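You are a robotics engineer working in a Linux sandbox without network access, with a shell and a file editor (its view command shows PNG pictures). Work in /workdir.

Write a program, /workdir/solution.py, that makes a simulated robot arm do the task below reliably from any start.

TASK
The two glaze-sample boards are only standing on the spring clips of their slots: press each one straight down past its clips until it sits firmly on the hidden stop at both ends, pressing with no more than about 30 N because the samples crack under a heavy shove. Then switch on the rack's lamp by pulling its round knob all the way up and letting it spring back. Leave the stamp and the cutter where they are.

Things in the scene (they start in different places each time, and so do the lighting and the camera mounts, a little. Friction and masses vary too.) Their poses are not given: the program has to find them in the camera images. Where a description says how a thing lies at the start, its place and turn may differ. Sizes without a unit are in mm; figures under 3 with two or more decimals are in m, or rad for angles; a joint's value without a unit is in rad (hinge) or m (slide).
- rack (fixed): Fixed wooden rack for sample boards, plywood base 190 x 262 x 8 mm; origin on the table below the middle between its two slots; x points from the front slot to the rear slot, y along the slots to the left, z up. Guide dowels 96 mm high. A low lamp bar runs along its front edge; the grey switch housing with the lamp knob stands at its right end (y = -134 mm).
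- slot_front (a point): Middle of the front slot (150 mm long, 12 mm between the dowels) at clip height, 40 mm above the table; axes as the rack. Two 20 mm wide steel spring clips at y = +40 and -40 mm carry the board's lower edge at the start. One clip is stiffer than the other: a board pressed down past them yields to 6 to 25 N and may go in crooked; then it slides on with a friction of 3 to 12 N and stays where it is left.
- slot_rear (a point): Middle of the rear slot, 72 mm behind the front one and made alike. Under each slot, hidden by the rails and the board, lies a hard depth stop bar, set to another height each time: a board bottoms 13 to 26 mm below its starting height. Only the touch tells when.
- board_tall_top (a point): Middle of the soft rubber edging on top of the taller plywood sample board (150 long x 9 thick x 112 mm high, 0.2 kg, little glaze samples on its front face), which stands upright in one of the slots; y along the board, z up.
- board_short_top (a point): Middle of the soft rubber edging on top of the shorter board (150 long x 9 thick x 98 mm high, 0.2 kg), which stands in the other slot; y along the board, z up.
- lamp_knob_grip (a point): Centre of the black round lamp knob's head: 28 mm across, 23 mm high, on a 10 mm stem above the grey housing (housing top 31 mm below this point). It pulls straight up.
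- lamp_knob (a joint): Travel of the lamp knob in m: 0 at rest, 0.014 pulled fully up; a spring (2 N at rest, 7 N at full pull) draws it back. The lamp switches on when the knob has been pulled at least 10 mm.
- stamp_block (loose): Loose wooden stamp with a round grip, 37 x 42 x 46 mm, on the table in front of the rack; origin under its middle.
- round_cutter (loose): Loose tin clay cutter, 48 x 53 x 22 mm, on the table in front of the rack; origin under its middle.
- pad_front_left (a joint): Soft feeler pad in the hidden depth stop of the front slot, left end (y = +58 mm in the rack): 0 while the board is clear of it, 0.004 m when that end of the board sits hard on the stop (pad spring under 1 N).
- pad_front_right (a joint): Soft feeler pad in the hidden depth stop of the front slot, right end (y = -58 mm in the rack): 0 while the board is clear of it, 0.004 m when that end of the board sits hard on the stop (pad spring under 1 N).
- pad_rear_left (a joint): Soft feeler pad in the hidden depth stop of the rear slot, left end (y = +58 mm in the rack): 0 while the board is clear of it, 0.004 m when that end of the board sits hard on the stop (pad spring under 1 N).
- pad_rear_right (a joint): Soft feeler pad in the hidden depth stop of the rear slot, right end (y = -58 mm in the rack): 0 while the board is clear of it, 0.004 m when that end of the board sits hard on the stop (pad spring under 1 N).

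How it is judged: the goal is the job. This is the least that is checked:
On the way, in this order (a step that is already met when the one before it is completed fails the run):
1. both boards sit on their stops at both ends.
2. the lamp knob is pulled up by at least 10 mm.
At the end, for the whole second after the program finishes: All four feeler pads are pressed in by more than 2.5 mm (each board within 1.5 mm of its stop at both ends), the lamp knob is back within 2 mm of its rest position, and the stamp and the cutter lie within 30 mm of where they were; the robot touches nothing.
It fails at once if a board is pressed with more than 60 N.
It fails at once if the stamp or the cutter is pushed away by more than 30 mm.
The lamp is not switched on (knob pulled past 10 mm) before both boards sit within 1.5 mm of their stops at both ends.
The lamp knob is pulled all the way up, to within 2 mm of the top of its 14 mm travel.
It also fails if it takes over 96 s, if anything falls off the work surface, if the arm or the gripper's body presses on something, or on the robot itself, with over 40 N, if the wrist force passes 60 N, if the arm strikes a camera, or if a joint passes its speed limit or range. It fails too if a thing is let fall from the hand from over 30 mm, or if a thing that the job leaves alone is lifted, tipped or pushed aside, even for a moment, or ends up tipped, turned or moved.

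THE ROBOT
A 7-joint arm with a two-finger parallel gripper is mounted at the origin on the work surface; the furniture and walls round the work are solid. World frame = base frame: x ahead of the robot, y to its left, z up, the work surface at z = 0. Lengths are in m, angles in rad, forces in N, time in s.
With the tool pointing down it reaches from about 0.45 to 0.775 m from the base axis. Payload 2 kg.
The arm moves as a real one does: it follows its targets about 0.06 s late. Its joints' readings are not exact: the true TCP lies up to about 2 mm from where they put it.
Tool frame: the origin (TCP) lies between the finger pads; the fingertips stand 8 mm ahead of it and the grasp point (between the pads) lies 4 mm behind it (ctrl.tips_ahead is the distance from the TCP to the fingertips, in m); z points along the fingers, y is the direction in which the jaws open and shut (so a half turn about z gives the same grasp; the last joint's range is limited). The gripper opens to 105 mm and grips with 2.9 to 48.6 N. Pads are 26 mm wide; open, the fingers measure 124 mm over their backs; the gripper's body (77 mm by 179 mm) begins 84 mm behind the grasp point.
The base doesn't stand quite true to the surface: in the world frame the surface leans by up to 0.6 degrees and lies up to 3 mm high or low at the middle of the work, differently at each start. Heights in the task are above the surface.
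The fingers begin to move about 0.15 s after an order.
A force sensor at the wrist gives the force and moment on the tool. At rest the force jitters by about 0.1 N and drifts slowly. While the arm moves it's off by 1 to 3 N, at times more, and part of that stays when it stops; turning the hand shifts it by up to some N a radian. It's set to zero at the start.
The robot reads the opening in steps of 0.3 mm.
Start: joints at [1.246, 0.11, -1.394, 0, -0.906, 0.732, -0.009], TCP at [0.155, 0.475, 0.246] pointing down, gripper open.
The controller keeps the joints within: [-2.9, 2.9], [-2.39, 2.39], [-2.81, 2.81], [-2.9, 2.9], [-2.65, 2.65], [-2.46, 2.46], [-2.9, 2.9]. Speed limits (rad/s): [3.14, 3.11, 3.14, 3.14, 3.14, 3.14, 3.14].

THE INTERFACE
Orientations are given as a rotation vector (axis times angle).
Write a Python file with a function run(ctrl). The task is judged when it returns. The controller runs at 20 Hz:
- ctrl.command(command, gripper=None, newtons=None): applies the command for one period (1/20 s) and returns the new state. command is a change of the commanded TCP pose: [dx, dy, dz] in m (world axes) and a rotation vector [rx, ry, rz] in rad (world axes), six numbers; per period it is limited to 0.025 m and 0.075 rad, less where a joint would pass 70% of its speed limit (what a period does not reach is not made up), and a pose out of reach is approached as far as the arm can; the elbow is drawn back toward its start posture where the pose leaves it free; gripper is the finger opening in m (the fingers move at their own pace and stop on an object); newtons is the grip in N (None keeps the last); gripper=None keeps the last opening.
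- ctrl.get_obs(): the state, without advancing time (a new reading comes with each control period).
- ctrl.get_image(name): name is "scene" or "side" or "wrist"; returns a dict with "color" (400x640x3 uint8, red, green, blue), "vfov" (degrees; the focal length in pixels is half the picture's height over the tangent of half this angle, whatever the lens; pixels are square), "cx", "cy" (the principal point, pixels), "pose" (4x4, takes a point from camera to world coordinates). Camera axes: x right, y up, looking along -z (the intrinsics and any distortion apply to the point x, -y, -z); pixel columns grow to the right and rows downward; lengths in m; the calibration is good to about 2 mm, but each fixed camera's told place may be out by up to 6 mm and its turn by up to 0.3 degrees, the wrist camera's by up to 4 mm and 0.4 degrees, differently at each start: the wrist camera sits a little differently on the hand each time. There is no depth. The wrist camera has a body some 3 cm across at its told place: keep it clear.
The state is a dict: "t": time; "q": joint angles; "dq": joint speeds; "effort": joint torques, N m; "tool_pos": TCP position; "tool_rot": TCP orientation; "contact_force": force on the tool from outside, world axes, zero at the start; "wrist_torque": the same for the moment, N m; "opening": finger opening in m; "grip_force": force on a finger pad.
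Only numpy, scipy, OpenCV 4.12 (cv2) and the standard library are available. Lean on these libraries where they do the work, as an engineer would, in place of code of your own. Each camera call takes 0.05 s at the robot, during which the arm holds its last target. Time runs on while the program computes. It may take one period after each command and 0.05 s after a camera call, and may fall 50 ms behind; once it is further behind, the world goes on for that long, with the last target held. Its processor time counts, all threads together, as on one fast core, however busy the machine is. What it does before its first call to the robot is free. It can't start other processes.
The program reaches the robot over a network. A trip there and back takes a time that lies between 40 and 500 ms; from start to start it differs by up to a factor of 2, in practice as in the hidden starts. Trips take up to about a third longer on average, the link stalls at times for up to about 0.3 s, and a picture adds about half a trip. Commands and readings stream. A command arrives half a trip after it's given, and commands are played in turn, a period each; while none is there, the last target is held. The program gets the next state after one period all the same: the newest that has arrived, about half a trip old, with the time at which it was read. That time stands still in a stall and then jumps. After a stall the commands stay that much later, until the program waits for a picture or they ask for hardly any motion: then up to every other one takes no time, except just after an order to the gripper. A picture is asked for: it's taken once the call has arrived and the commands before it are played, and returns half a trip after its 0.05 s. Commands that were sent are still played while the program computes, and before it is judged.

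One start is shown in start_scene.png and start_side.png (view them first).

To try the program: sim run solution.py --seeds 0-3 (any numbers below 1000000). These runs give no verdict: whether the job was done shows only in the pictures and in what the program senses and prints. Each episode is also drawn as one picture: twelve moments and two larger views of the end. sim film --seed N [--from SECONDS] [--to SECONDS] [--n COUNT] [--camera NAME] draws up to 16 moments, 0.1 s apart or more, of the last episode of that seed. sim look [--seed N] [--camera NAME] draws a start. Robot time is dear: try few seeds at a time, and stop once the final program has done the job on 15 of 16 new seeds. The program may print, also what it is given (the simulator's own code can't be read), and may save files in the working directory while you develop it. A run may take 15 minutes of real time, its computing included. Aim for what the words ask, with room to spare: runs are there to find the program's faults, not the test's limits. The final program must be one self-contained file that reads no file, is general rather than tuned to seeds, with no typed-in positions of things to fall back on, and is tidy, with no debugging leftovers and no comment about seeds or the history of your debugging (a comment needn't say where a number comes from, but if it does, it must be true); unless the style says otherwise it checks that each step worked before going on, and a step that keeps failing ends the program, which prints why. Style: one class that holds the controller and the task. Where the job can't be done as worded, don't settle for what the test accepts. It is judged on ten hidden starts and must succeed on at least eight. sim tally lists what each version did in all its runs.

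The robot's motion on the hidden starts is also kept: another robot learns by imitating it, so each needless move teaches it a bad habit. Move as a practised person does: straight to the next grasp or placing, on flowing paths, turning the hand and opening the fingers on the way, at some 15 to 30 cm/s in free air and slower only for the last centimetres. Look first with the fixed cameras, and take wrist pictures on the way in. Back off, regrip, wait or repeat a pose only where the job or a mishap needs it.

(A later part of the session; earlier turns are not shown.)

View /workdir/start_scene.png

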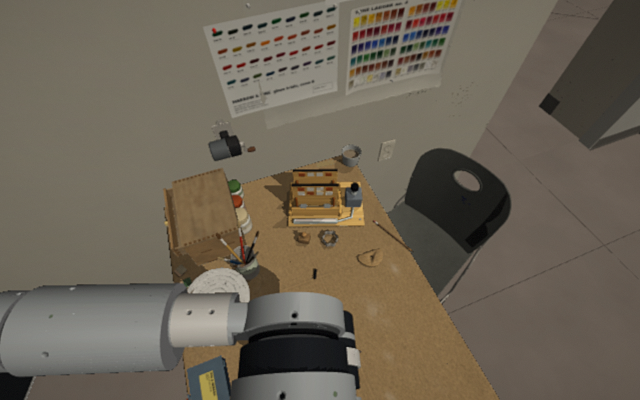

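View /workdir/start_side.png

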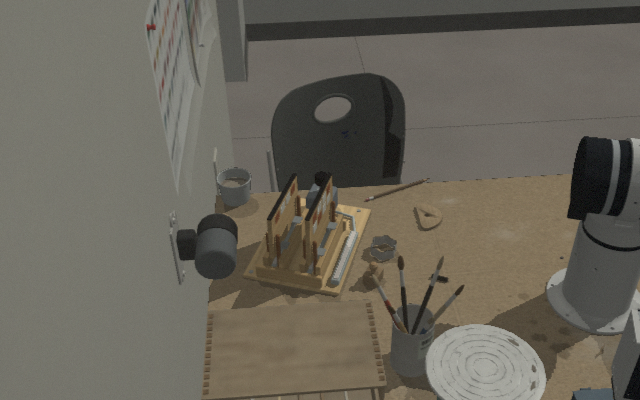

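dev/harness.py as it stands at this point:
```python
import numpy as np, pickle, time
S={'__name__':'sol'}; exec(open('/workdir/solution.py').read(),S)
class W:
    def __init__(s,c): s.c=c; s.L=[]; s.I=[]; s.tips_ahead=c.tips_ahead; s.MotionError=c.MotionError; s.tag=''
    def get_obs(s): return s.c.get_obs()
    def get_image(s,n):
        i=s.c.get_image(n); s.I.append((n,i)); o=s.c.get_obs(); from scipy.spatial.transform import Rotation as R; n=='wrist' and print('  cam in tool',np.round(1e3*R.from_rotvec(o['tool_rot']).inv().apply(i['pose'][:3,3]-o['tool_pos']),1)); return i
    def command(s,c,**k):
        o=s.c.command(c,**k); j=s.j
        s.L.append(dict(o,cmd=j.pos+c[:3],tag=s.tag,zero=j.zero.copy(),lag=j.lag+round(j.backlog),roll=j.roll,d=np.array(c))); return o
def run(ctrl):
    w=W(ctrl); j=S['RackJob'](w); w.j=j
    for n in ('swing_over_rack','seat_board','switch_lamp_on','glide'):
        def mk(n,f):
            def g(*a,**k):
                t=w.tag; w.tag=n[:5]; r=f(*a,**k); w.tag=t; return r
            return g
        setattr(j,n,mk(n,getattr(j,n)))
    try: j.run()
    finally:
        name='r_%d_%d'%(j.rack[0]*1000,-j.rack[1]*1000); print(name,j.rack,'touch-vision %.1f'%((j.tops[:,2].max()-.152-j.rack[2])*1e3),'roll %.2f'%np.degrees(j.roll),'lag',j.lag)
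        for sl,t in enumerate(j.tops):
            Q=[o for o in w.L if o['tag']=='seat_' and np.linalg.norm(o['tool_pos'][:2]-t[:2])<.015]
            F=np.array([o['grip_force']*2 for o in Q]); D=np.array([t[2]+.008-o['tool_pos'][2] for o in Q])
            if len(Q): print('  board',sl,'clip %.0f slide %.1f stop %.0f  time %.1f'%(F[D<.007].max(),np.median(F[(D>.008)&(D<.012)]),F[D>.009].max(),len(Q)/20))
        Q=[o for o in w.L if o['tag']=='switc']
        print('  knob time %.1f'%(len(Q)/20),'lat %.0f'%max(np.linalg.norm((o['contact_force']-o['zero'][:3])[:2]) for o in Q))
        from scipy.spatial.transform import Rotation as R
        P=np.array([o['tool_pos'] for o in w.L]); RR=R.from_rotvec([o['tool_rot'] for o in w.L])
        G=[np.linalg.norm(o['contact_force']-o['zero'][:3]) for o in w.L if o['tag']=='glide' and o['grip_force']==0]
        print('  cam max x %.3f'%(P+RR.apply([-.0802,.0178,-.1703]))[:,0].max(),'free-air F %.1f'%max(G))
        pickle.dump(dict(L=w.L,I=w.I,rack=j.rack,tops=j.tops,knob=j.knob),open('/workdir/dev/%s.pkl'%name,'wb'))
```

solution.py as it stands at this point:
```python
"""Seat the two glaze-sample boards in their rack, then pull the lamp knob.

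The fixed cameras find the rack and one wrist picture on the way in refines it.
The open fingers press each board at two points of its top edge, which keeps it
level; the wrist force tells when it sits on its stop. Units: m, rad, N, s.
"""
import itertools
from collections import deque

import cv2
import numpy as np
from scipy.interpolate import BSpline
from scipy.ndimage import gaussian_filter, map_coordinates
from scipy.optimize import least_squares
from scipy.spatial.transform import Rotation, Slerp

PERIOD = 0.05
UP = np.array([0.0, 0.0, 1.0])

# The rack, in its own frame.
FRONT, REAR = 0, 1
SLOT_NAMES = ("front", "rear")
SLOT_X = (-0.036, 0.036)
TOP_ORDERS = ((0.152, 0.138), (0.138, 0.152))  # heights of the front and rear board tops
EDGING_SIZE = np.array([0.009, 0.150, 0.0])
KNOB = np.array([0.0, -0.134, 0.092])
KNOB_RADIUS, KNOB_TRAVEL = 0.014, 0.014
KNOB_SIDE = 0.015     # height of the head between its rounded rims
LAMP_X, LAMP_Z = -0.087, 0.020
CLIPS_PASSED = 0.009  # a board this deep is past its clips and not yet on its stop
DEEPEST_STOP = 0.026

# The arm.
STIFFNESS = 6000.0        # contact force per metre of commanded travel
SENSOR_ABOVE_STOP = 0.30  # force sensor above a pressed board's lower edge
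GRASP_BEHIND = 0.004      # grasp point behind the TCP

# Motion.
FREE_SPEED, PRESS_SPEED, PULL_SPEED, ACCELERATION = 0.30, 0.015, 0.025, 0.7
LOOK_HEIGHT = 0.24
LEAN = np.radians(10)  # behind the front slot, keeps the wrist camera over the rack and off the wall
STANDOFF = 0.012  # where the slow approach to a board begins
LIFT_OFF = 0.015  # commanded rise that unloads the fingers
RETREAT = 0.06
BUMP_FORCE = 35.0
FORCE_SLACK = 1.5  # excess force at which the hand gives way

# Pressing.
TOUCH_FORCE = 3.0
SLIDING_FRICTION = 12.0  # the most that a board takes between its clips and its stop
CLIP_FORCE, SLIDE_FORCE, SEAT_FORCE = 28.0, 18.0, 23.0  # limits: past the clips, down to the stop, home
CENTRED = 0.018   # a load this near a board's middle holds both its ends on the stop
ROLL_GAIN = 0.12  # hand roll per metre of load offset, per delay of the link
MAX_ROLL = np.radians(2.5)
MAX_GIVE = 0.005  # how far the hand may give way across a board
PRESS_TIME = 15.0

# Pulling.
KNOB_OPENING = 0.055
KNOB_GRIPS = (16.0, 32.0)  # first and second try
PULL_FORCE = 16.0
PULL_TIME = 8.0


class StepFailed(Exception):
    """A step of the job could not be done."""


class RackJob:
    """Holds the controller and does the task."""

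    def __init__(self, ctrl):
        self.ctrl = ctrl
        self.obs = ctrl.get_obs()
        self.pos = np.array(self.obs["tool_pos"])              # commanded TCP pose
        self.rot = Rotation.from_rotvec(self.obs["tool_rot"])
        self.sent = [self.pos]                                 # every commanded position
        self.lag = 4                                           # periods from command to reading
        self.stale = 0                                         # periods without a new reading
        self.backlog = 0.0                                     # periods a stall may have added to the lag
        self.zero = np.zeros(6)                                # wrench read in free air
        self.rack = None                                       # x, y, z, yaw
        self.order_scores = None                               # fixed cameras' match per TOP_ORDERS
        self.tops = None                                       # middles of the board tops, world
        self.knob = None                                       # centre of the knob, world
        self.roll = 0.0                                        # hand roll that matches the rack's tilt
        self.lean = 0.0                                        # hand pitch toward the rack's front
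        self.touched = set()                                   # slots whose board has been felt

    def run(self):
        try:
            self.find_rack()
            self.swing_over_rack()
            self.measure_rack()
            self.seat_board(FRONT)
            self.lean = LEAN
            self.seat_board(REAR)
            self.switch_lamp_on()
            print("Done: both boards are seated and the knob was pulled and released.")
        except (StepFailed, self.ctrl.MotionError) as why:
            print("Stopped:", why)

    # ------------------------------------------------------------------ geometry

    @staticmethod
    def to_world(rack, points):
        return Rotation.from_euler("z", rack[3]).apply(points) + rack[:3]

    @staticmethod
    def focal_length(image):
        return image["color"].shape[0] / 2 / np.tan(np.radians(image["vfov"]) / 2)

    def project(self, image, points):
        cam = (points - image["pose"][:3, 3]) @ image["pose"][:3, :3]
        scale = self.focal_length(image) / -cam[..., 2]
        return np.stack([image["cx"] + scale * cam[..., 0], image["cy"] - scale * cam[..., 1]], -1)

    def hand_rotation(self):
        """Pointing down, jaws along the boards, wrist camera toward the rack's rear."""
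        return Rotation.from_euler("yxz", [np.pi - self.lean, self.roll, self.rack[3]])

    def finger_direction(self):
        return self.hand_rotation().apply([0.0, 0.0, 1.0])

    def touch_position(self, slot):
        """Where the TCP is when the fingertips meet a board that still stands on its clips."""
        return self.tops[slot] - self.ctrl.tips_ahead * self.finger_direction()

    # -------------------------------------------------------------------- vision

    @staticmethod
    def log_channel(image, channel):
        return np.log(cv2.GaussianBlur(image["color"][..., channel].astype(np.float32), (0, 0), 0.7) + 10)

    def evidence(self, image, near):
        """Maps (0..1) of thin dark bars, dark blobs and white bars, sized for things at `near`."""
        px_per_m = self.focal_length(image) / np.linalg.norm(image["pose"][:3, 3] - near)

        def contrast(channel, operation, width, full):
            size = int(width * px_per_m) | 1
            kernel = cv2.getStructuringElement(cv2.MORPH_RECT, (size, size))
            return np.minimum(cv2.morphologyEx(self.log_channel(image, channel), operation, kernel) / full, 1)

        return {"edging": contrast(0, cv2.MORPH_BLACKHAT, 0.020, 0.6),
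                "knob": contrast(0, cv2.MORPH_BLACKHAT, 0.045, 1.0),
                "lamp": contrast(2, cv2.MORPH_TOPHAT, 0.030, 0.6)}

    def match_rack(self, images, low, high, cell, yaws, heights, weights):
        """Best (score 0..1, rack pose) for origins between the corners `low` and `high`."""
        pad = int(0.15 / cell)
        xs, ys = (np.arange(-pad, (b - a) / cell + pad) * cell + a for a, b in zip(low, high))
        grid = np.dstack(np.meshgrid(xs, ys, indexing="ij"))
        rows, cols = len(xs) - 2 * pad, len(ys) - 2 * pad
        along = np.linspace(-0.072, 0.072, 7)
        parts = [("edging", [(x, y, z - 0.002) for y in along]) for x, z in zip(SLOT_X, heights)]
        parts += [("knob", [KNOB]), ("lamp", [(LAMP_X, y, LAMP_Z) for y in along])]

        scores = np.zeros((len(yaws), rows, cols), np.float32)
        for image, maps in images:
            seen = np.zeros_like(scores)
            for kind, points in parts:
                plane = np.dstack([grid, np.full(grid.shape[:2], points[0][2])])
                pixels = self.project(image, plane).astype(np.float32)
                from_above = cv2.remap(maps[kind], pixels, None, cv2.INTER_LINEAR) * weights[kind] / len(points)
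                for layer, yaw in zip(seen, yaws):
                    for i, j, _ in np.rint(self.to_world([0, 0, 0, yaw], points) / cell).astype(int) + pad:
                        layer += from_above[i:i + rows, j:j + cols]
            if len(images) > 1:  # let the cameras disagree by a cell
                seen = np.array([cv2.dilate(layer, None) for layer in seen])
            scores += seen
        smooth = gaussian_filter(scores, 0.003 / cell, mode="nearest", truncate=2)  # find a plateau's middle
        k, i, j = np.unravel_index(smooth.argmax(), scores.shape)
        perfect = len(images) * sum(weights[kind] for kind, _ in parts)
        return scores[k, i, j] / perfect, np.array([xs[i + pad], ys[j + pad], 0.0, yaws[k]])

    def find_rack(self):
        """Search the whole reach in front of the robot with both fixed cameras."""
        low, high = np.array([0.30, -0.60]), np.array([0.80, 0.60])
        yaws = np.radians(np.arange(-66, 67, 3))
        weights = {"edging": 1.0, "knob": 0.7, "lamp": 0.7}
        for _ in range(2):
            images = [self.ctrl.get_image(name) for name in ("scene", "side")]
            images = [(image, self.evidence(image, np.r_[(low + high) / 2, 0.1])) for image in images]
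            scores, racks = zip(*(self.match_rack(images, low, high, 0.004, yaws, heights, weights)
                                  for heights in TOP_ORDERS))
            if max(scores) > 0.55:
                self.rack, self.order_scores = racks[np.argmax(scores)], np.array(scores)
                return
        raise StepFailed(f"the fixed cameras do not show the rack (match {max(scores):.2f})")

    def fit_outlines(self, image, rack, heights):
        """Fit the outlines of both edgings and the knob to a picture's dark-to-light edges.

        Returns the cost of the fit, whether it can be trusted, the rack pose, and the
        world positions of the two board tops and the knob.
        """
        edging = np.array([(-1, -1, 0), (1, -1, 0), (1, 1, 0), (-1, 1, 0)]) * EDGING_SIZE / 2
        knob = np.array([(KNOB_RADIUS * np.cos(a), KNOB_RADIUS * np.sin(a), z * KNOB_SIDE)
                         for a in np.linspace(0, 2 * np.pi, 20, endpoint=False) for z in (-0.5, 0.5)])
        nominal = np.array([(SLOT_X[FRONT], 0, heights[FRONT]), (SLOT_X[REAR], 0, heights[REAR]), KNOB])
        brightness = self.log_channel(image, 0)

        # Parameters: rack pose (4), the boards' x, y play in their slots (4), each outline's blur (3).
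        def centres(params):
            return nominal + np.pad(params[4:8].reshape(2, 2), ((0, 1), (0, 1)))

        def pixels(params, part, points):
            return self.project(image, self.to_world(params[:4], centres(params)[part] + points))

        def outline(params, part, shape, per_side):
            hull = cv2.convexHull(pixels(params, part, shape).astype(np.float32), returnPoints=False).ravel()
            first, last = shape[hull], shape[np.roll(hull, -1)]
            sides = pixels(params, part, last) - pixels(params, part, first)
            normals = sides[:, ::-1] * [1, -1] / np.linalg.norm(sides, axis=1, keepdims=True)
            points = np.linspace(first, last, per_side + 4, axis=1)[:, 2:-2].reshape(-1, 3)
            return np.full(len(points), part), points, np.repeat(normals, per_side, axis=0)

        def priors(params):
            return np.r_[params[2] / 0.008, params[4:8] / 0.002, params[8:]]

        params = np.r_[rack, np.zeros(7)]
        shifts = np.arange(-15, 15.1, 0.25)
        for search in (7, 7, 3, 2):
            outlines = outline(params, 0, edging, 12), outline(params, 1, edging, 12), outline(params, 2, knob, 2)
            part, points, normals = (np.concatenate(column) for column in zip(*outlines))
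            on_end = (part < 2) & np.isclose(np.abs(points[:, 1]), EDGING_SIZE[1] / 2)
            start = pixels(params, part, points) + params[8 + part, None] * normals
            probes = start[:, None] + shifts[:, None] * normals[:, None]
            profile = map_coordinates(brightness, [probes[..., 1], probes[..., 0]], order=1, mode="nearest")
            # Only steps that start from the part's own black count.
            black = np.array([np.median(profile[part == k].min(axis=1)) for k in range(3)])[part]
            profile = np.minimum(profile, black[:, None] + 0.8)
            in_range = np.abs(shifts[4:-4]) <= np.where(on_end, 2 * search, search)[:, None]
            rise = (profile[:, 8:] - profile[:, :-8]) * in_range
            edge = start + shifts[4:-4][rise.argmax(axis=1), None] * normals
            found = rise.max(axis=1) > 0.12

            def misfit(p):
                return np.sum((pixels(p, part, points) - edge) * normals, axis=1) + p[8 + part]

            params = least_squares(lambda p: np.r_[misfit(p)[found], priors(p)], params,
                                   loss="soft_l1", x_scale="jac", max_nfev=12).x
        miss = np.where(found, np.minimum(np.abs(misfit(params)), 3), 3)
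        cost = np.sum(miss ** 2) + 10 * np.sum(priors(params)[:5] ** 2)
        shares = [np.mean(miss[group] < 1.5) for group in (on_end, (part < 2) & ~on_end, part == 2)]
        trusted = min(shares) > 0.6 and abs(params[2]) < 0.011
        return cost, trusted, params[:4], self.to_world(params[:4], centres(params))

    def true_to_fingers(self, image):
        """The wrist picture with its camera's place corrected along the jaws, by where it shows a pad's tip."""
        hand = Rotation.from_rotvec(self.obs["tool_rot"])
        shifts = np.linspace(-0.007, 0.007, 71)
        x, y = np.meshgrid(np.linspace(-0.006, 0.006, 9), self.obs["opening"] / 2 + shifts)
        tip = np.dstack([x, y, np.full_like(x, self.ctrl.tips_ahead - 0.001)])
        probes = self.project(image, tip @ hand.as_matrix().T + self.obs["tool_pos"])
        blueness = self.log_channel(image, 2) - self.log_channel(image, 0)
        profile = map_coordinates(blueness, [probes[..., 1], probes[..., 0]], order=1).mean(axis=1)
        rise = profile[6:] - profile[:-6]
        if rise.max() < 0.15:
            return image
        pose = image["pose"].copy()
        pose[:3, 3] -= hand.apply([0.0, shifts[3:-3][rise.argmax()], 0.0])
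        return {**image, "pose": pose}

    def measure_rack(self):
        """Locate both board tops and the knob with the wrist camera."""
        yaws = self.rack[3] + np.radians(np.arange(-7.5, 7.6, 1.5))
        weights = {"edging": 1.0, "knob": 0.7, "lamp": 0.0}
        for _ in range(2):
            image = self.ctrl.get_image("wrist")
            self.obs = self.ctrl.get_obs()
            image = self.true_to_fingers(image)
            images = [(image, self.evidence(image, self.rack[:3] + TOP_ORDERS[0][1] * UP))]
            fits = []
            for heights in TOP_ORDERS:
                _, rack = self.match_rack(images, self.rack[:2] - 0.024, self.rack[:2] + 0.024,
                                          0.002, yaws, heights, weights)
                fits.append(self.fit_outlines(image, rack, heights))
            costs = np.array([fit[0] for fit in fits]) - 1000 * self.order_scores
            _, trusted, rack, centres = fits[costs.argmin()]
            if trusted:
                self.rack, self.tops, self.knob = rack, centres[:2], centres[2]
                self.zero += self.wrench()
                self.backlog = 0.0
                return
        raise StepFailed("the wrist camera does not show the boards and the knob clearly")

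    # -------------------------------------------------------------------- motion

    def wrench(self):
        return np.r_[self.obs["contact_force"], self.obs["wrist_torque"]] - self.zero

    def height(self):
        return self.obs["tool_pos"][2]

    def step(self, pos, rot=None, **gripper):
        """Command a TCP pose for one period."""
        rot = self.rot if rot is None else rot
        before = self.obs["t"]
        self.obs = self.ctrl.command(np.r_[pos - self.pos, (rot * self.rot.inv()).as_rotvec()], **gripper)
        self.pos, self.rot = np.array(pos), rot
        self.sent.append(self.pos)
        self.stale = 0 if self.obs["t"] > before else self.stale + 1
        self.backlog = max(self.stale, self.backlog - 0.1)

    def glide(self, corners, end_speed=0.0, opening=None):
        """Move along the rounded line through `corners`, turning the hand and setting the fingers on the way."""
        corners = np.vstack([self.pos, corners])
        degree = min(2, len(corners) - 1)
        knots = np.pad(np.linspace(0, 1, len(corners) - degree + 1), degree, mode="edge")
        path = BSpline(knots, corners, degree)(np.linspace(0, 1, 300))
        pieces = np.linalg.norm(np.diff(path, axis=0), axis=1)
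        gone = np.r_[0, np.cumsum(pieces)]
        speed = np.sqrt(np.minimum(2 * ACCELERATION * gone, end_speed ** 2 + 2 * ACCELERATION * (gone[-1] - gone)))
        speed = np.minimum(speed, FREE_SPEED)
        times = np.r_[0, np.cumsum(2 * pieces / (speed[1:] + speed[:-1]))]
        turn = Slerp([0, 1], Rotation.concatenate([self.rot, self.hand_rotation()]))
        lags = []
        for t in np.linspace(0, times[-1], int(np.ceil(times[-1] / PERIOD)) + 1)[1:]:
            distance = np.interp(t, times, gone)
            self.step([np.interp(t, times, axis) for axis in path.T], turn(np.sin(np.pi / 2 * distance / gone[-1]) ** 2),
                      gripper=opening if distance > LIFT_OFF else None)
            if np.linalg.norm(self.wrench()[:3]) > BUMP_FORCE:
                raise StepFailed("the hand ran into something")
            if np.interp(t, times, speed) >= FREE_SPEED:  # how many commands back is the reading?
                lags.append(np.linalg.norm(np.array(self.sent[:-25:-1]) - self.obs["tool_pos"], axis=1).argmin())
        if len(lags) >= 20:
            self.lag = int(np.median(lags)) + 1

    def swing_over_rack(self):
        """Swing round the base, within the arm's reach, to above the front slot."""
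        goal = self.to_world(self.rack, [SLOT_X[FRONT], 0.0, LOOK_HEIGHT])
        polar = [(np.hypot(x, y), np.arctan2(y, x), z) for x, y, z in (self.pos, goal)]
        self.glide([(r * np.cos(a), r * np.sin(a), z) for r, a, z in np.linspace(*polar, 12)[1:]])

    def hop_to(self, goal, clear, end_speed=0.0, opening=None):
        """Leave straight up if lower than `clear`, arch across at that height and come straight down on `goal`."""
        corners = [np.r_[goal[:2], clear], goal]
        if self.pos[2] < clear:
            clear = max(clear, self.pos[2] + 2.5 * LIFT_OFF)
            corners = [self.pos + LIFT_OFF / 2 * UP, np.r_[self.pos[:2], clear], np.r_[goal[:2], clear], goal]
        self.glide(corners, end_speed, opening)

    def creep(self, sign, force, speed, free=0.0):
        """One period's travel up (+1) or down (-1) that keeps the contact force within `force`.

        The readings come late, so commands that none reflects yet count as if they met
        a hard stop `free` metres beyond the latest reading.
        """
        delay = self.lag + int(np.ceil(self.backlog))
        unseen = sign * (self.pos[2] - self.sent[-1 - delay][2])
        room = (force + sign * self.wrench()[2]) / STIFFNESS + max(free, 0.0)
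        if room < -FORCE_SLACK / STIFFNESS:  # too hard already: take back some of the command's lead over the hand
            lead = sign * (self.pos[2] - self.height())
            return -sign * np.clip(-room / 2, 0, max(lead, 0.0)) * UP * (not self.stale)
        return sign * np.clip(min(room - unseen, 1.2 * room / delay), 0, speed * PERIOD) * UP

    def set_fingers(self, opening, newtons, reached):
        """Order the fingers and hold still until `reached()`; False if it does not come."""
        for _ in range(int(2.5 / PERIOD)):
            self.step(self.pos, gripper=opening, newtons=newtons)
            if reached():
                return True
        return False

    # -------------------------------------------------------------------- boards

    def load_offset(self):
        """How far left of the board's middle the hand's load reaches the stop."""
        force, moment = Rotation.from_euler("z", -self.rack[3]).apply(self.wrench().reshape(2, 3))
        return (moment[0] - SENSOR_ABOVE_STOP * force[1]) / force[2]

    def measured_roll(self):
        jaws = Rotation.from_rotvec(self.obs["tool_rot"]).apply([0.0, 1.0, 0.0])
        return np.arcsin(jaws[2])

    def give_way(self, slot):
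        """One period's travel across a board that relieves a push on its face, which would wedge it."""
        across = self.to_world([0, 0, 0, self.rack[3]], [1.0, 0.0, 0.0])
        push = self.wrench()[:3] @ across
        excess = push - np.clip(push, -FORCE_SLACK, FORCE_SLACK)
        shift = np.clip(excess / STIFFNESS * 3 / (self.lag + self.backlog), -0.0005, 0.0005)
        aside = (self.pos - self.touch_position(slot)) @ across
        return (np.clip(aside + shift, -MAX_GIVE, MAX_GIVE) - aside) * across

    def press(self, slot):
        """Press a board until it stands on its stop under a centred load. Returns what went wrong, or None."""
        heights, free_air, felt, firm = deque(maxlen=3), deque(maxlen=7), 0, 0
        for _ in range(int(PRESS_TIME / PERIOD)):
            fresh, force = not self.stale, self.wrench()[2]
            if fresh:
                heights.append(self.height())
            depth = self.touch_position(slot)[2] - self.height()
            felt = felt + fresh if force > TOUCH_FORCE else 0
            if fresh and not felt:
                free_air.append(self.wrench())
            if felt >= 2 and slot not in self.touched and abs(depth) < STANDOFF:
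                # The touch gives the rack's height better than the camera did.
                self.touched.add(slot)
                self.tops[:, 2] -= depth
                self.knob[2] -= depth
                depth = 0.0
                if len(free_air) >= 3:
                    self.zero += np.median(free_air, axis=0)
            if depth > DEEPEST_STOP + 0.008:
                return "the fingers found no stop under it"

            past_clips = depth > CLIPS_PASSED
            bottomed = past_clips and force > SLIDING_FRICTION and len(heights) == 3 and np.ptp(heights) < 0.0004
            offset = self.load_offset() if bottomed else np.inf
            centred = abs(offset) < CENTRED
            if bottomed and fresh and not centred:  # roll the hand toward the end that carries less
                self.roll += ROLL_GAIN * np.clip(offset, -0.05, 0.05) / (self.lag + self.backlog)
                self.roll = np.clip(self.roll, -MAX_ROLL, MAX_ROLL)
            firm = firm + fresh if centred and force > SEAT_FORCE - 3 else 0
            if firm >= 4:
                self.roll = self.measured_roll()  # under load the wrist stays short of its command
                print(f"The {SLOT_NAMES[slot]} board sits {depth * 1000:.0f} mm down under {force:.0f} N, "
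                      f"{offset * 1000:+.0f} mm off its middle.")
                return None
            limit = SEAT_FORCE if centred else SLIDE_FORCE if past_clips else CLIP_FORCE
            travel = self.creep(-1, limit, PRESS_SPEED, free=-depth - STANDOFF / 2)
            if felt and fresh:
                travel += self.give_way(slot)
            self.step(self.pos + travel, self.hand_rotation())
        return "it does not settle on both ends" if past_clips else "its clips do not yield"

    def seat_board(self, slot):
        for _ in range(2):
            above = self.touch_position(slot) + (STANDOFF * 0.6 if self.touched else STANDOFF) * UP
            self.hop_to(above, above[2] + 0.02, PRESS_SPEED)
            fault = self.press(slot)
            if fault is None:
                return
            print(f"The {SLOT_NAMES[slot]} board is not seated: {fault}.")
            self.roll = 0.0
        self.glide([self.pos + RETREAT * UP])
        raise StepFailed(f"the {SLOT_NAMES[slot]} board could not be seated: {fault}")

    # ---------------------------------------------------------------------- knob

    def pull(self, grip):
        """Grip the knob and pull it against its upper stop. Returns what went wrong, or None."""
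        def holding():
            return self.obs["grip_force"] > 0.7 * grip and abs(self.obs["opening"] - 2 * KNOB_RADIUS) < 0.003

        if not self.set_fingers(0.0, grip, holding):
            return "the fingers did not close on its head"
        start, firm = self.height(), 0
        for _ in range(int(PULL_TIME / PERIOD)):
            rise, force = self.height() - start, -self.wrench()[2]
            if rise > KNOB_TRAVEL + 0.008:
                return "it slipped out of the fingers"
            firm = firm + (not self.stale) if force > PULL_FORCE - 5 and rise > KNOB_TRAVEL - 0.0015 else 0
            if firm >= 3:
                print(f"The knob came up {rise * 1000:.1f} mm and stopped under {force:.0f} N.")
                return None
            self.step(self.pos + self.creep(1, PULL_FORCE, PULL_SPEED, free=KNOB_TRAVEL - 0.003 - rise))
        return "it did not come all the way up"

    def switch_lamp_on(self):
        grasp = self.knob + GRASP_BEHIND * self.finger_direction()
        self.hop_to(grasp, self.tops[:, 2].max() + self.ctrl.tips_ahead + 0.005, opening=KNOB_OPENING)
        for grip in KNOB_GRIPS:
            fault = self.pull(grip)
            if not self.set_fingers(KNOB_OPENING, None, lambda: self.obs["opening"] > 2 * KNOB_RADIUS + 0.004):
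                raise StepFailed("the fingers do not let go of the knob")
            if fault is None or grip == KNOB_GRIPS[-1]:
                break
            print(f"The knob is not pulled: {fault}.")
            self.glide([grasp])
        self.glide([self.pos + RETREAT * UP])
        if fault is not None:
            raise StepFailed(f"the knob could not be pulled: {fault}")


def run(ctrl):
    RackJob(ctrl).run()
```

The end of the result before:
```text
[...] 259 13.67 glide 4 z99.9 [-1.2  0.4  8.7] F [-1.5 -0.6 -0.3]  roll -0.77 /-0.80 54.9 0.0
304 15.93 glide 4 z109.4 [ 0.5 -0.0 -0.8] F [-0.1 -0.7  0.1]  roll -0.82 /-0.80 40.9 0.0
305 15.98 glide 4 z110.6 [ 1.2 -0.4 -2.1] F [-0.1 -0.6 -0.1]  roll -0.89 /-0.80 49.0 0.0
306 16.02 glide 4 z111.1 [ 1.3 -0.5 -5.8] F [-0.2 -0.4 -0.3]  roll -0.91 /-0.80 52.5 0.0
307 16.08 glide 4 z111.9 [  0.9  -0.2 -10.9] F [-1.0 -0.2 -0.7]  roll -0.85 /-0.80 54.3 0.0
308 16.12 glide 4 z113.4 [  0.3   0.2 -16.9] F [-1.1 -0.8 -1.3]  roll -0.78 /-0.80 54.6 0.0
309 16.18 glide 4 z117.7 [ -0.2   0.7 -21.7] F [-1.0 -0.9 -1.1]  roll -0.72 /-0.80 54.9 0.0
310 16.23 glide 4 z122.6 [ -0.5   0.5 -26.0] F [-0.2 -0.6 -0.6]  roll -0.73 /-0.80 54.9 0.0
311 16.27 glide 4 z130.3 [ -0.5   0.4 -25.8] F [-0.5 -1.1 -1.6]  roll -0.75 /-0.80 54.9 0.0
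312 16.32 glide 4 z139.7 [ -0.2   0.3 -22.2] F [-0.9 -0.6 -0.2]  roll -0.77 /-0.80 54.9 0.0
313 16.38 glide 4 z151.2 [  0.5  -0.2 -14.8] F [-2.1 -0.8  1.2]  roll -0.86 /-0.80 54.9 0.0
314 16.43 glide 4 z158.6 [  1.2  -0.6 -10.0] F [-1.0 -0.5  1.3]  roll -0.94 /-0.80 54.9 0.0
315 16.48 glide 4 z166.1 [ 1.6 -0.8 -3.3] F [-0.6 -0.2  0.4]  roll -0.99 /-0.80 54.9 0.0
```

```bash
cd /workdir; python3 - <<'E'
s=open('solution.py').read()
s=s.replace('''            if felt and fresh:
''','''            if felt and fresh and not (past_clips and force > SLIDING_FRICTION):
''')
s=s.replace("28.0, 18.0, 23.0","28.0, 18.0, 22.0")
s=s.replace('''        hand = Rotation.from_rotvec(self.obs["tool_rot"])
        shifts''','''        hand = image["pose"] @ self.tool_in_camera
        shifts''')
s=s.replace('''tip @ hand.as_matrix().T + self.obs["tool_pos"])''','''tip @ hand[:3, :3].T + hand[:3, 3])''')
s=s.replace("hand.apply([0.0, shifts[3:-3][rise.argmax()], 0.0])","shifts[3:-3][rise.argmax()] * hand[:3, 1]")
s=s.replace('''            image = self.ctrl.get_image("wrist")
            self.obs = self.ctrl.get_obs()
            image = self.true_to_fingers(image)
''','''            image = self.true_to_fingers(self.ctrl.get_image("wrist"))
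''').replace('''                self.zero += self.wrench()
''','''                self.obs = self.ctrl.get_obs()
                self.zero += self.wrench()
''')
s=s.replace('''slots whose board has been felt
''','''slots whose board has been felt
        tool = RigidTransform.from_components(self.pos, self.rot).as_matrix()
        self.tool_in_camera = np.linalg.solve(ctrl.get_image("wrist")["pose"], tool)
''').replace("import Rotation, Slerp","import RigidTransform, Rotation, Slerp")
open('solution.py','w').write(s)
h=open('dev/harness.py').read()
a=h.index(" o=s.c.get_obs(); from"); b=h.index(" return i",a)
open('dev/harness.py','w').write(h[:a]+h[b:])
E
cat solution.py; sim run dev/harness.py --seeds 25,30,31,32,33 | grep -v -e drawn -e printed
```

```text
"""Seat the two glaze-sample boards in their rack, then pull the lamp knob.

The fixed cameras find the rack and one wrist picture on the way in refines it.
The open fingers press each board at two points of its top edge, which keeps it
level; the wrist force tells when it sits on its stop. Units: m, rad, N, s.
"""
import itertools
from collections import deque

import cv2
import numpy as np
from scipy.interpolate import BSpline
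from scipy.ndimage import gaussian_filter, map_coordinates
from scipy.optimize import least_squares
from scipy.spatial.transform import RigidTransform, Rotation, Slerp

PERIOD = 0.05
UP = np.array([0.0, 0.0, 1.0])

# The rack, in its own frame.
FRONT, REAR = 0, 1
SLOT_NAMES = ("front", "rear")
SLOT_X = (-0.036, 0.036)
TOP_ORDERS = ((0.152, 0.138), (0.138, 0.152))  # heights of the front and rear board tops
EDGING_SIZE = np.array([0.009, 0.150, 0.0])
KNOB = np.array([0.0, -0.134, 0.092])
KNOB_RADIUS, KNOB_TRAVEL = 0.014, 0.014
KNOB_SIDE = 0.015     # height of the head between its rounded rims
LAMP_X, LAMP_Z = -0.087, 0.020
CLIPS_PASSED = 0.009  # a board this deep is past its clips and not yet on its stop
DEEPEST_STOP = 0.026

# The arm.
STIFFNESS = 6000.0        # contact force per metre of commanded travel
SENSOR_ABOVE_STOP = 0.30  # force sensor above a pressed board's lower edge
GRASP_BEHIND = 0.004      # grasp point behind the TCP

# Motion.
FREE_SPEED, PRESS_SPEED, PULL_SPEED, ACCELERATION = 0.30, 0.015, 0.025, 0.7
LOOK_HEIGHT = 0.24
LEAN = np.radians(10)  # behind the front slot, keeps the wrist camera over the rack and off the wall
STANDOFF = 0.012  # where the slow approach to a board begins
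LIFT_OFF = 0.015  # commanded rise that unloads the fingers
RETREAT = 0.06
BUMP_FORCE = 35.0
FORCE_SLACK = 1.5  # excess force at which the hand gives way

# Pressing.
TOUCH_FORCE = 3.0
SLIDING_FRICTION = 12.0  # the most that a board takes between its clips and its stop
CLIP_FORCE, SLIDE_FORCE, SEAT_FORCE = 28.0, 18.0, 22.0  # limits: past the clips, down to the stop, home
CENTRED = 0.018   # a load this near a board's middle holds both its ends on the stop
ROLL_GAIN = 0.12  # hand roll per metre of load offset, per delay of the link
MAX_ROLL = np.radians(2.5)
MAX_GIVE = 0.005  # how far the hand may give way across a board
PRESS_TIME = 15.0

# Pulling.
KNOB_OPENING = 0.055
KNOB_GRIPS = (16.0, 32.0)  # first and second try
PULL_FORCE = 16.0
PULL_TIME = 8.0


class StepFailed(Exception):
    """A step of the job could not be done."""


class RackJob:
    """Holds the controller and does the task."""

    def __init__(self, ctrl):
        self.ctrl = ctrl
        self.obs = ctrl.get_obs()
        self.pos = np.array(self.obs["tool_pos"])              # commanded TCP pose
        self.rot = Rotation.from_rotvec(self.obs["tool_rot"])
        self.sent = [self.pos]                                 # every commanded position
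        self.lag = 4                                           # periods from command to reading
        self.stale = 0                                         # periods without a new reading
        self.backlog = 0.0                                     # periods a stall may have added to the lag
        self.zero = np.zeros(6)                                # wrench read in free air
        self.rack = None                                       # x, y, z, yaw
        self.order_scores = None                               # fixed cameras' match per TOP_ORDERS
        self.tops = None                                       # middles of the board tops, world
        self.knob = None                                       # centre of the knob, world
        self.roll = 0.0                                        # hand roll that matches the rack's tilt
        self.lean = 0.0                                        # hand pitch toward the rack's front
        self.touched = set()                                   # slots whose board has been felt
        tool = RigidTransform.from_components(self.pos, self.rot).as_matrix()
        self.tool_in_camera = np.linalg.solve(ctrl.get_image("wrist")["pose"], tool)

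    def run(self):
        try:
            self.find_rack()
            self.swing_over_rack()
            self.measure_rack()
            self.seat_board(FRONT)
            self.lean = LEAN
            self.seat_board(REAR)
            self.switch_lamp_on()
            print("Done: both boards are seated and the knob was pulled and released.")
        except (StepFailed, self.ctrl.MotionError) as why:
            print("Stopped:", why)

    # ------------------------------------------------------------------ geometry

    @staticmethod
    def to_world(rack, points):
        return Rotation.from_euler("z", rack[3]).apply(points) + rack[:3]

    @staticmethod
    def focal_length(image):
        return image["color"].shape[0] / 2 / np.tan(np.radians(image["vfov"]) / 2)

    def project(self, image, points):
        cam = (points - image["pose"][:3, 3]) @ image["pose"][:3, :3]
        scale = self.focal_length(image) / -cam[..., 2]
        return np.stack([image["cx"] + scale * cam[..., 0], image["cy"] - scale * cam[..., 1]], -1)

    def hand_rotation(self):
        """Pointing down, jaws along the boards, wrist camera toward the rack's rear."""
        return Rotation.from_euler("yxz", [np.pi - self.lean, self.roll, self.rack[3]])

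    def finger_direction(self):
        return self.hand_rotation().apply([0.0, 0.0, 1.0])

    def touch_position(self, slot):
        """Where the TCP is when the fingertips meet a board that still stands on its clips."""
        return self.tops[slot] - self.ctrl.tips_ahead * self.finger_direction()

    # -------------------------------------------------------------------- vision

    @staticmethod
    def log_channel(image, channel):
        return np.log(cv2.GaussianBlur(image["color"][..., channel].astype(np.float32), (0, 0), 0.7) + 10)

    def evidence(self, image, near):
        """Maps (0..1) of thin dark bars, dark blobs and white bars, sized for things at `near`."""
        px_per_m = self.focal_length(image) / np.linalg.norm(image["pose"][:3, 3] - near)

        def contrast(channel, operation, width, full):
            size = int(width * px_per_m) | 1
            kernel = cv2.getStructuringElement(cv2.MORPH_RECT, (size, size))
            return np.minimum(cv2.morphologyEx(self.log_channel(image, channel), operation, kernel) / full, 1)

        return {"edging": contrast(0, cv2.MORPH_BLACKHAT, 0.020, 0.6),
                "knob": contrast(0, cv2.MORPH_BLACKHAT, 0.045, 1.0),
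                "lamp": contrast(2, cv2.MORPH_TOPHAT, 0.030, 0.6)}

    def match_rack(self, images, low, high, cell, yaws, heights, weights):
        """Best (score 0..1, rack pose) for origins between the corners `low` and `high`."""
        pad = int(0.15 / cell)
        xs, ys = (np.arange(-pad, (b - a) / cell + pad) * cell + a for a, b in zip(low, high))
        grid = np.dstack(np.meshgrid(xs, ys, indexing="ij"))
        rows, cols = len(xs) - 2 * pad, len(ys) - 2 * pad
        along = np.linspace(-0.072, 0.072, 7)
        parts = [("edging", [(x, y, z - 0.002) for y in along]) for x, z in zip(SLOT_X, heights)]
        parts += [("knob", [KNOB]), ("lamp", [(LAMP_X, y, LAMP_Z) for y in along])]

        scores = np.zeros((len(yaws), rows, cols), np.float32)
        for image, maps in images:
            seen = np.zeros_like(scores)
            for kind, points in parts:
                plane = np.dstack([grid, np.full(grid.shape[:2], points[0][2])])
                pixels = self.project(image, plane).astype(np.float32)
                from_above = cv2.remap(maps[kind], pixels, None, cv2.INTER_LINEAR) * weights[kind] / len(points)
                for layer, yaw in zip(seen, yaws):
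                    for i, j, _ in np.rint(self.to_world([0, 0, 0, yaw], points) / cell).astype(int) + pad:
                        layer += from_above[i:i + rows, j:j + cols]
            if len(images) > 1:  # let the cameras disagree by a cell
                seen = np.array([cv2.dilate(layer, None) for layer in seen])
            scores += seen
        smooth = gaussian_filter(scores, 0.003 / cell, mode="nearest", truncate=2)  # find a plateau's middle
        k, i, j = np.unravel_index(smooth.argmax(), scores.shape)
        perfect = len(images) * sum(weights[kind] for kind, _ in parts)
        return scores[k, i, j] / perfect, np.array([xs[i + pad], ys[j + pad], 0.0, yaws[k]])

    def find_rack(self):
        """Search the whole reach in front of the robot with both fixed cameras."""
        low, high = np.array([0.30, -0.60]), np.array([0.80, 0.60])
        yaws = np.radians(np.arange(-66, 67, 3))
        weights = {"edging": 1.0, "knob": 0.7, "lamp": 0.7}
        for _ in range(2):
            images = [self.ctrl.get_image(name) for name in ("scene", "side")]
            images = [(image, self.evidence(image, np.r_[(low + high) / 2, 0.1])) for image in images]
            scores, racks = zip(*(self.match_rack(images, low, high, 0.004, yaws, heights, weights)
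                                  for heights in TOP_ORDERS))
            if max(scores) > 0.55:
                self.rack, self.order_scores = racks[np.argmax(scores)], np.array(scores)
                return
        raise StepFailed(f"the fixed cameras do not show the rack (match {max(scores):.2f})")

    def fit_outlines(self, image, rack, heights):
        """Fit the outlines of both edgings and the knob to a picture's dark-to-light edges.

        Returns the cost of the fit, whether it can be trusted, the rack pose, and the
        world positions of the two board tops and the knob.
        """
        edging = np.array([(-1, -1, 0), (1, -1, 0), (1, 1, 0), (-1, 1, 0)]) * EDGING_SIZE / 2
        knob = np.array([(KNOB_RADIUS * np.cos(a), KNOB_RADIUS * np.sin(a), z * KNOB_SIDE)
                         for a in np.linspace(0, 2 * np.pi, 20, endpoint=False) for z in (-0.5, 0.5)])
        nominal = np.array([(SLOT_X[FRONT], 0, heights[FRONT]), (SLOT_X[REAR], 0, heights[REAR]), KNOB])
        brightness = self.log_channel(image, 0)

        # Parameters: rack pose (4), the boards' x, y play in their slots (4), each outline's blur (3).
        def centres(params):
            return nominal + np.pad(params[4:8].reshape(2, 2), ((0, 1), (0, 1)))

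        def pixels(params, part, points):
            return self.project(image, self.to_world(params[:4], centres(params)[part] + points))

        def outline(params, part, shape, per_side):
            hull = cv2.convexHull(pixels(params, part, shape).astype(np.float32), returnPoints=False).ravel()
            first, last = shape[hull], shape[np.roll(hull, -1)]
            sides = pixels(params, part, last) - pixels(params, part, first)
            normals = sides[:, ::-1] * [1, -1] / np.linalg.norm(sides, axis=1, keepdims=True)
            points = np.linspace(first, last, per_side + 4, axis=1)[:, 2:-2].reshape(-1, 3)
            return np.full(len(points), part), points, np.repeat(normals, per_side, axis=0)

        def priors(params):
            return np.r_[params[2] / 0.008, params[4:8] / 0.002, params[8:]]

        params = np.r_[rack, np.zeros(7)]
        shifts = np.arange(-15, 15.1, 0.25)
        for search in (7, 7, 3, 2):
            outlines = outline(params, 0, edging, 12), outline(params, 1, edging, 12), outline(params, 2, knob, 2)
            part, points, normals = (np.concatenate(column) for column in zip(*outlines))
            on_end = (part < 2) & np.isclose(np.abs(points[:, 1]), EDGING_SIZE[1] / 2)
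            start = pixels(params, part, points) + params[8 + part, None] * normals
            probes = start[:, None] + shifts[:, None] * normals[:, None]
            profile = map_coordinates(brightness, [probes[..., 1], probes[..., 0]], order=1, mode="nearest")
            # Only steps that start from the part's own black count.
            black = np.array([np.median(profile[part == k].min(axis=1)) for k in range(3)])[part]
            profile = np.minimum(profile, black[:, None] + 0.8)
            in_range = np.abs(shifts[4:-4]) <= np.where(on_end, 2 * search, search)[:, None]
            rise = (profile[:, 8:] - profile[:, :-8]) * in_range
            edge = start + shifts[4:-4][rise.argmax(axis=1), None] * normals
            found = rise.max(axis=1) > 0.12

            def misfit(p):
                return np.sum((pixels(p, part, points) - edge) * normals, axis=1) + p[8 + part]

            params = least_squares(lambda p: np.r_[misfit(p)[found], priors(p)], params,
                                   loss="soft_l1", x_scale="jac", max_nfev=12).x
        miss = np.where(found, np.minimum(np.abs(misfit(params)), 3), 3)
        cost = np.sum(miss ** 2) + 10 * np.sum(priors(params)[:5] ** 2)
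        shares = [np.mean(miss[group] < 1.5) for group in (on_end, (part < 2) & ~on_end, part == 2)]
        trusted = min(shares) > 0.6 and abs(params[2]) < 0.011
        return cost, trusted, params[:4], self.to_world(params[:4], centres(params))

    def true_to_fingers(self, image):
        """The wrist picture with its camera's place corrected along the jaws, by where it shows a pad's tip."""
        hand = image["pose"] @ self.tool_in_camera
        shifts = np.linspace(-0.007, 0.007, 71)
        x, y = np.meshgrid(np.linspace(-0.006, 0.006, 9), self.obs["opening"] / 2 + shifts)
        tip = np.dstack([x, y, np.full_like(x, self.ctrl.tips_ahead - 0.001)])
        probes = self.project(image, tip @ hand[:3, :3].T + hand[:3, 3])
        blueness = self.log_channel(image, 2) - self.log_channel(image, 0)
        profile = map_coordinates(blueness, [probes[..., 1], probes[..., 0]], order=1).mean(axis=1)
        rise = profile[6:] - profile[:-6]
        if rise.max() < 0.15:
            return image
        pose = image["pose"].copy()
        pose[:3, 3] -= shifts[3:-3][rise.argmax()] * hand[:3, 1]
        return {**image, "pose": pose}

    def measure_rack(self):
        """Locate both board tops and the knob with the wrist camera."""
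        yaws = self.rack[3] + np.radians(np.arange(-7.5, 7.6, 1.5))
        weights = {"edging": 1.0, "knob": 0.7, "lamp": 0.0}
        for _ in range(2):
            image = self.true_to_fingers(self.ctrl.get_image("wrist"))
            images = [(image, self.evidence(image, self.rack[:3] + TOP_ORDERS[0][1] * UP))]
            fits = []
            for heights in TOP_ORDERS:
                _, rack = self.match_rack(images, self.rack[:2] - 0.024, self.rack[:2] + 0.024,
                                          0.002, yaws, heights, weights)
                fits.append(self.fit_outlines(image, rack, heights))
            costs = np.array([fit[0] for fit in fits]) - 1000 * self.order_scores
            _, trusted, rack, centres = fits[costs.argmin()]
            if trusted:
                self.rack, self.tops, self.knob = rack, centres[:2], centres[2]
                self.obs = self.ctrl.get_obs()
                self.zero += self.wrench()
                self.backlog = 0.0
                return
        raise StepFailed("the wrist camera does not show the boards and the knob clearly")

    # -------------------------------------------------------------------- motion

    def wrench(self):
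        return np.r_[self.obs["contact_force"], self.obs["wrist_torque"]] - self.zero

    def height(self):
        return self.obs["tool_pos"][2]

    def step(self, pos, rot=None, **gripper):
        """Command a TCP pose for one period."""
        rot = self.rot if rot is None else rot
        before = self.obs["t"]
        self.obs = self.ctrl.command(np.r_[pos - self.pos, (rot * self.rot.inv()).as_rotvec()], **gripper)
        self.pos, self.rot = np.array(pos), rot
        self.sent.append(self.pos)
        self.stale = 0 if self.obs["t"] > before else self.stale + 1
        self.backlog = max(self.stale, self.backlog - 0.1)

    def glide(self, corners, end_speed=0.0, opening=None):
        """Move along the rounded line through `corners`, turning the hand and setting the fingers on the way."""
        corners = np.vstack([self.pos, corners])
        degree = min(2, len(corners) - 1)
        knots = np.pad(np.linspace(0, 1, len(corners) - degree + 1), degree, mode="edge")
        path = BSpline(knots, corners, degree)(np.linspace(0, 1, 300))
        pieces = np.linalg.norm(np.diff(path, axis=0), axis=1)
        gone = np.r_[0, np.cumsum(pieces)]
        speed = np.sqrt(np.minimum(2 * ACCELERATION * gone, end_speed ** 2 + 2 * ACCELERATION * (gone[-1] - gone)))
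        speed = np.minimum(speed, FREE_SPEED)
        times = np.r_[0, np.cumsum(2 * pieces / (speed[1:] + speed[:-1]))]
        turn = Slerp([0, 1], Rotation.concatenate([self.rot, self.hand_rotation()]))
        lags = []
        for t in np.linspace(0, times[-1], int(np.ceil(times[-1] / PERIOD)) + 1)[1:]:
            distance = np.interp(t, times, gone)
            self.step([np.interp(t, times, axis) for axis in path.T], turn(np.sin(np.pi / 2 * distance / gone[-1]) ** 2),
                      gripper=opening if distance > LIFT_OFF else None)
            if np.linalg.norm(self.wrench()[:3]) > BUMP_FORCE:
                raise StepFailed("the hand ran into something")
            if np.interp(t, times, speed) >= FREE_SPEED:  # how many commands back is the reading?
                lags.append(np.linalg.norm(np.array(self.sent[:-25:-1]) - self.obs["tool_pos"], axis=1).argmin())
        if len(lags) >= 20:
            self.lag = int(np.median(lags)) + 1

    def swing_over_rack(self):
        """Swing round the base, within the arm's reach, to above the front slot."""
        goal = self.to_world(self.rack, [SLOT_X[FRONT], 0.0, LOOK_HEIGHT])
        polar = [(np.hypot(x, y), np.arctan2(y, x), z) for x, y, z in (self.pos, goal)]
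        self.glide([(r * np.cos(a), r * np.sin(a), z) for r, a, z in np.linspace(*polar, 12)[1:]])

    def hop_to(self, goal, clear, end_speed=0.0, opening=None):
        """Leave straight up if lower than `clear`, arch across at that height and come straight down on `goal`."""
        corners = [np.r_[goal[:2], clear], goal]
        if self.pos[2] < clear:
            clear = max(clear, self.pos[2] + 2.5 * LIFT_OFF)
            corners = [self.pos + LIFT_OFF / 2 * UP, np.r_[self.pos[:2], clear], np.r_[goal[:2], clear], goal]
        self.glide(corners, end_speed, opening)

    def creep(self, sign, force, speed, free=0.0):
        """One period's travel up (+1) or down (-1) that keeps the contact force within `force`.

        The readings come late, so commands that none reflects yet count as if they met
        a hard stop `free` metres beyond the latest reading.
        """
        delay = self.lag + int(np.ceil(self.backlog))
        unseen = sign * (self.pos[2] - self.sent[-1 - delay][2])
        room = (force + sign * self.wrench()[2]) / STIFFNESS + max(free, 0.0)
        if room < -FORCE_SLACK / STIFFNESS:  # too hard already: take back some of the command's lead over the hand
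            lead = sign * (self.pos[2] - self.height())
            return -sign * np.clip(-room / 2, 0, max(lead, 0.0)) * UP * (not self.stale)
        return sign * np.clip(min(room - unseen, 1.2 * room / delay), 0, speed * PERIOD) * UP

    def set_fingers(self, opening, newtons, reached):
        """Order the fingers and hold still until `reached()`; False if it does not come."""
        for _ in range(int(2.5 / PERIOD)):
            self.step(self.pos, gripper=opening, newtons=newtons)
            if reached():
                return True
        return False

    # -------------------------------------------------------------------- boards

    def load_offset(self):
        """How far left of the board's middle the hand's load reaches the stop."""
        force, moment = Rotation.from_euler("z", -self.rack[3]).apply(self.wrench().reshape(2, 3))
        return (moment[0] - SENSOR_ABOVE_STOP * force[1]) / force[2]

    def measured_roll(self):
        jaws = Rotation.from_rotvec(self.obs["tool_rot"]).apply([0.0, 1.0, 0.0])
        return np.arcsin(jaws[2])

    def give_way(self, slot):
        """One period's travel across a board that relieves a push on its face, which would wedge it."""
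        across = self.to_world([0, 0, 0, self.rack[3]], [1.0, 0.0, 0.0])
        push = self.wrench()[:3] @ across
        excess = push - np.clip(push, -FORCE_SLACK, FORCE_SLACK)
        shift = np.clip(excess / STIFFNESS * 3 / (self.lag + self.backlog), -0.0005, 0.0005)
        aside = (self.pos - self.touch_position(slot)) @ across
        return (np.clip(aside + shift, -MAX_GIVE, MAX_GIVE) - aside) * across

    def press(self, slot):
        """Press a board until it stands on its stop under a centred load. Returns what went wrong, or None."""
        heights, free_air, felt, firm = deque(maxlen=3), deque(maxlen=7), 0, 0
        for _ in range(int(PRESS_TIME / PERIOD)):
            fresh, force = not self.stale, self.wrench()[2]
            if fresh:
                heights.append(self.height())
            depth = self.touch_position(slot)[2] - self.height()
            felt = felt + fresh if force > TOUCH_FORCE else 0
            if fresh and not felt:
                free_air.append(self.wrench())
            if felt >= 2 and slot not in self.touched and abs(depth) < STANDOFF:
                # The touch gives the rack's height better than the camera did.
                self.touched.add(slot)
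                self.tops[:, 2] -= depth
                self.knob[2] -= depth
                depth = 0.0
                if len(free_air) >= 3:
                    self.zero += np.median(free_air, axis=0)
            if depth > DEEPEST_STOP + 0.008:
                return "the fingers found no stop under it"

            past_clips = depth > CLIPS_PASSED
            bottomed = past_clips and force > SLIDING_FRICTION and len(heights) == 3 and np.ptp(heights) < 0.0004
            offset = self.load_offset() if bottomed else np.inf
            centred = abs(offset) < CENTRED
            if bottomed and fresh and not centred:  # roll the hand toward the end that carries less
                self.roll += ROLL_GAIN * np.clip(offset, -0.05, 0.05) / (self.lag + self.backlog)
                self.roll = np.clip(self.roll, -MAX_ROLL, MAX_ROLL)
            firm = firm + fresh if centred and force > SEAT_FORCE - 3 else 0
            if firm >= 4:
                self.roll = self.measured_roll()  # under load the wrist stays short of its command
                print(f"The {SLOT_NAMES[slot]} board sits {depth * 1000:.0f} mm down under {force:.0f} N, "
                      f"{offset * 1000:+.0f} mm off its middle.")
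                return None
            limit = SEAT_FORCE if centred else SLIDE_FORCE if past_clips else CLIP_FORCE
            travel = self.creep(-1, limit, PRESS_SPEED, free=-depth - STANDOFF / 2)
            if felt and fresh and not (past_clips and force > SLIDING_FRICTION):
                travel += self.give_way(slot)
            self.step(self.pos + travel, self.hand_rotation())
        return "it does not settle on both ends" if past_clips else "its clips do not yield"

    def seat_board(self, slot):
        for _ in range(2):
            above = self.touch_position(slot) + (STANDOFF * 0.6 if self.touched else STANDOFF) * UP
            self.hop_to(above, above[2] + 0.02, PRESS_SPEED)
            fault = self.press(slot)
            if fault is None:
                return
            print(f"The {SLOT_NAMES[slot]} board is not seated: {fault}.")
            self.roll = 0.0
        self.glide([self.pos + RETREAT * UP])
        raise StepFailed(f"the {SLOT_NAMES[slot]} board could not be seated: {fault}")

    # ---------------------------------------------------------------------- knob

    def pull(self, grip):
        """Grip the knob and pull it against its upper stop. Returns what went wrong, or None."""
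        def holding():
            return self.obs["grip_force"] > 0.7 * grip and abs(self.obs["opening"] - 2 * KNOB_RADIUS) < 0.003

        if not self.set_fingers(0.0, grip, holding):
            return "the fingers did not close on its head"
        start, firm = self.height(), 0
        for _ in range(int(PULL_TIME / PERIOD)):
            rise, force = self.height() - start, -self.wrench()[2]
            if rise > KNOB_TRAVEL + 0.008:
                return "it slipped out of the fingers"
            firm = firm + (not self.stale) if force > PULL_FORCE - 5 and rise > KNOB_TRAVEL - 0.0015 else 0
            if firm >= 3:
                print(f"The knob came up {rise * 1000:.1f} mm and stopped under {force:.0f} N.")
                return None
            self.step(self.pos + self.creep(1, PULL_FORCE, PULL_SPEED, free=KNOB_TRAVEL - 0.003 - rise))
        return "it did not come all the way up"

    def switch_lamp_on(self):
        grasp = self.knob + GRASP_BEHIND * self.finger_direction()
        self.hop_to(grasp, self.tops[:, 2].max() + self.ctrl.tips_ahead + 0.005, opening=KNOB_OPENING)
        for grip in KNOB_GRIPS:
            fault = self.pull(grip)
            if not self.set_fingers(KNOB_OPENING, None, lambda: self.obs["opening"] > 2 * KNOB_RADIUS + 0.004):
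                raise StepFailed("the fingers do not let go of the knob")
            if fault is None or grip == KNOB_GRIPS[-1]:
                break
            print(f"The knob is not pulled: {fault}.")
            self.glide([grasp])
        self.glide([self.pos + RETREAT * UP])
        if fault is not None:
            raise StepFailed(f"the knob could not be pulled: {fault}")


def run(ctrl):
    RackJob(ctrl).run()
seed 25: ran (17.91 s, 0.17 s of it while the program computed)
  peaks (forces smoothed over 0.04 s; joint_speed as a share of its limit): {'wrist_N': 20.88, 'joint_speed': 0.19}
    The front board sits 15 mm down under 20 N, +13 mm off its middle.
    The rear board sits 17 mm down under 19 N, +4 mm off its middle.
    The knob came up 14.2 mm and stopped under 13 N.
    Done: both boards are seated and the knob was pulled and released.
    r_550_126 [ 0.55010013 -0.12649404  0.00065128 -0.32211536] touch-vision 1.5 roll -0.40 lag 4
      board 0 clip 13 slide 2.6 stop 20  time 3.1
      board 1 clip 21 slide 2.2 stop 20  time 3.9
      knob time 2.5 lat 9
      cam max x 0.637 free-air F 4.2
seed 30: ran (17.55 s, 0.13 s of it while the program computed)
  peaks (forces smoothed over 0.04 s; joint_speed as a share of its limit): {'wrist_N': 23.39, 'joint_speed': 0.2}
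    The front board sits 21 mm down under 22 N, +10 mm off its middle.
    The rear board sits 22 mm down under 21 N, +0 mm off its middle.
    The knob came up 14.2 mm and stopped under 12 N.
    Done: both boards are seated and the knob was pulled and released.
    r_496_128 [ 0.4967988  -0.1283338  -0.00222026 -0.06058021] touch-vision 4.3 roll -0.44 lag 4
      board 0 clip 16 slide 1.8 stop 23  time 3.6
      board 1 clip 15 slide 1.7 stop 21  time 3.2
      knob time 2.2 lat 10
      cam max x 0.582 free-air F 5.8
seed 31: ran (18.77 s, 0.17 s of it while the program computed)
  peaks (forces smoothed over 0.04 s; joint_speed as a share of its limit): {'wrist_N': 21.82, 'joint_speed': 0.19}
    The front board sits 24 mm down under 21 N, -5 mm off its middle.
    The rear board sits 19 mm down under 21 N, +8 mm off its middle.
    The knob came up 14.2 mm and stopped under 11 N.
    Done: both boards are seated and the knob was pulled and released.
    r_574_157 [ 0.57472337 -0.15744461  0.00200225 -0.17795286] touch-vision 3.8 roll 0.16 lag 4
      board 0 clip 12 slide 1.7 stop 21  time 5.2
      board 1 clip 18 slide 1.8 stop 21  time 3.2
      knob time 1.8 lat 7
      cam max x 0.661 free-air F 5.4
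seed 32: ran (17.1 s, 0.14 s of it while the program computed)
  peaks (forces smoothed over 0.04 s; joint_speed as a share of its limit): {'wrist_N': 20.7, 'joint_speed': 0.2}
    The front board sits 15 mm down under 20 N, -5 mm off its middle.
    The rear board sits 21 mm down under 20 N, +6 mm off its middle.
    The knob came up 14.3 mm and stopped under 17 N.
    Done: both boards are seated and the knob was pulled and released.
    r_511_91 [ 0.51163005 -0.09193976  0.00238131 -0.15909365] touch-vision 2.7 roll -0.01 lag 4
      board 0 clip 20 slide 1.9 stop 20  time 2.9
      board 1 clip 20 slide 1.9 stop 21  time 4.2
      knob time 1.9 lat 7
      cam max x 0.598 free-air F 5.3
seed 33: ran (21.62 s, 0.1 s of it while the program computed)
  peaks (forces smoothed over 0.04 s; joint_speed as a share of its limit): {'wrist_N': 21.89, 'joint_speed': 0.19}
    The front board sits 17 mm down under 20 N, -8 mm off its middle.
    The rear board sits 22 mm down under 20 N, -4 mm off its middle.
    The knob came up 14.2 mm and stopped under 14 N.
    Done: both boards are seated and the knob was pulled and released.
    r_578_113 [ 0.5785957  -0.11385491 -0.00253681  0.03938196] touch-vision 4.1 roll -0.21 lag 6
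      board 0 clip 16 slide 1.7 stop 21  time 4.9
      board 1 clip 19 slide 1.7 stop 21  time 5.3
      knob time 2.9 lat 8
      cam max x 0.663 free-air F 4.1
5 run
```

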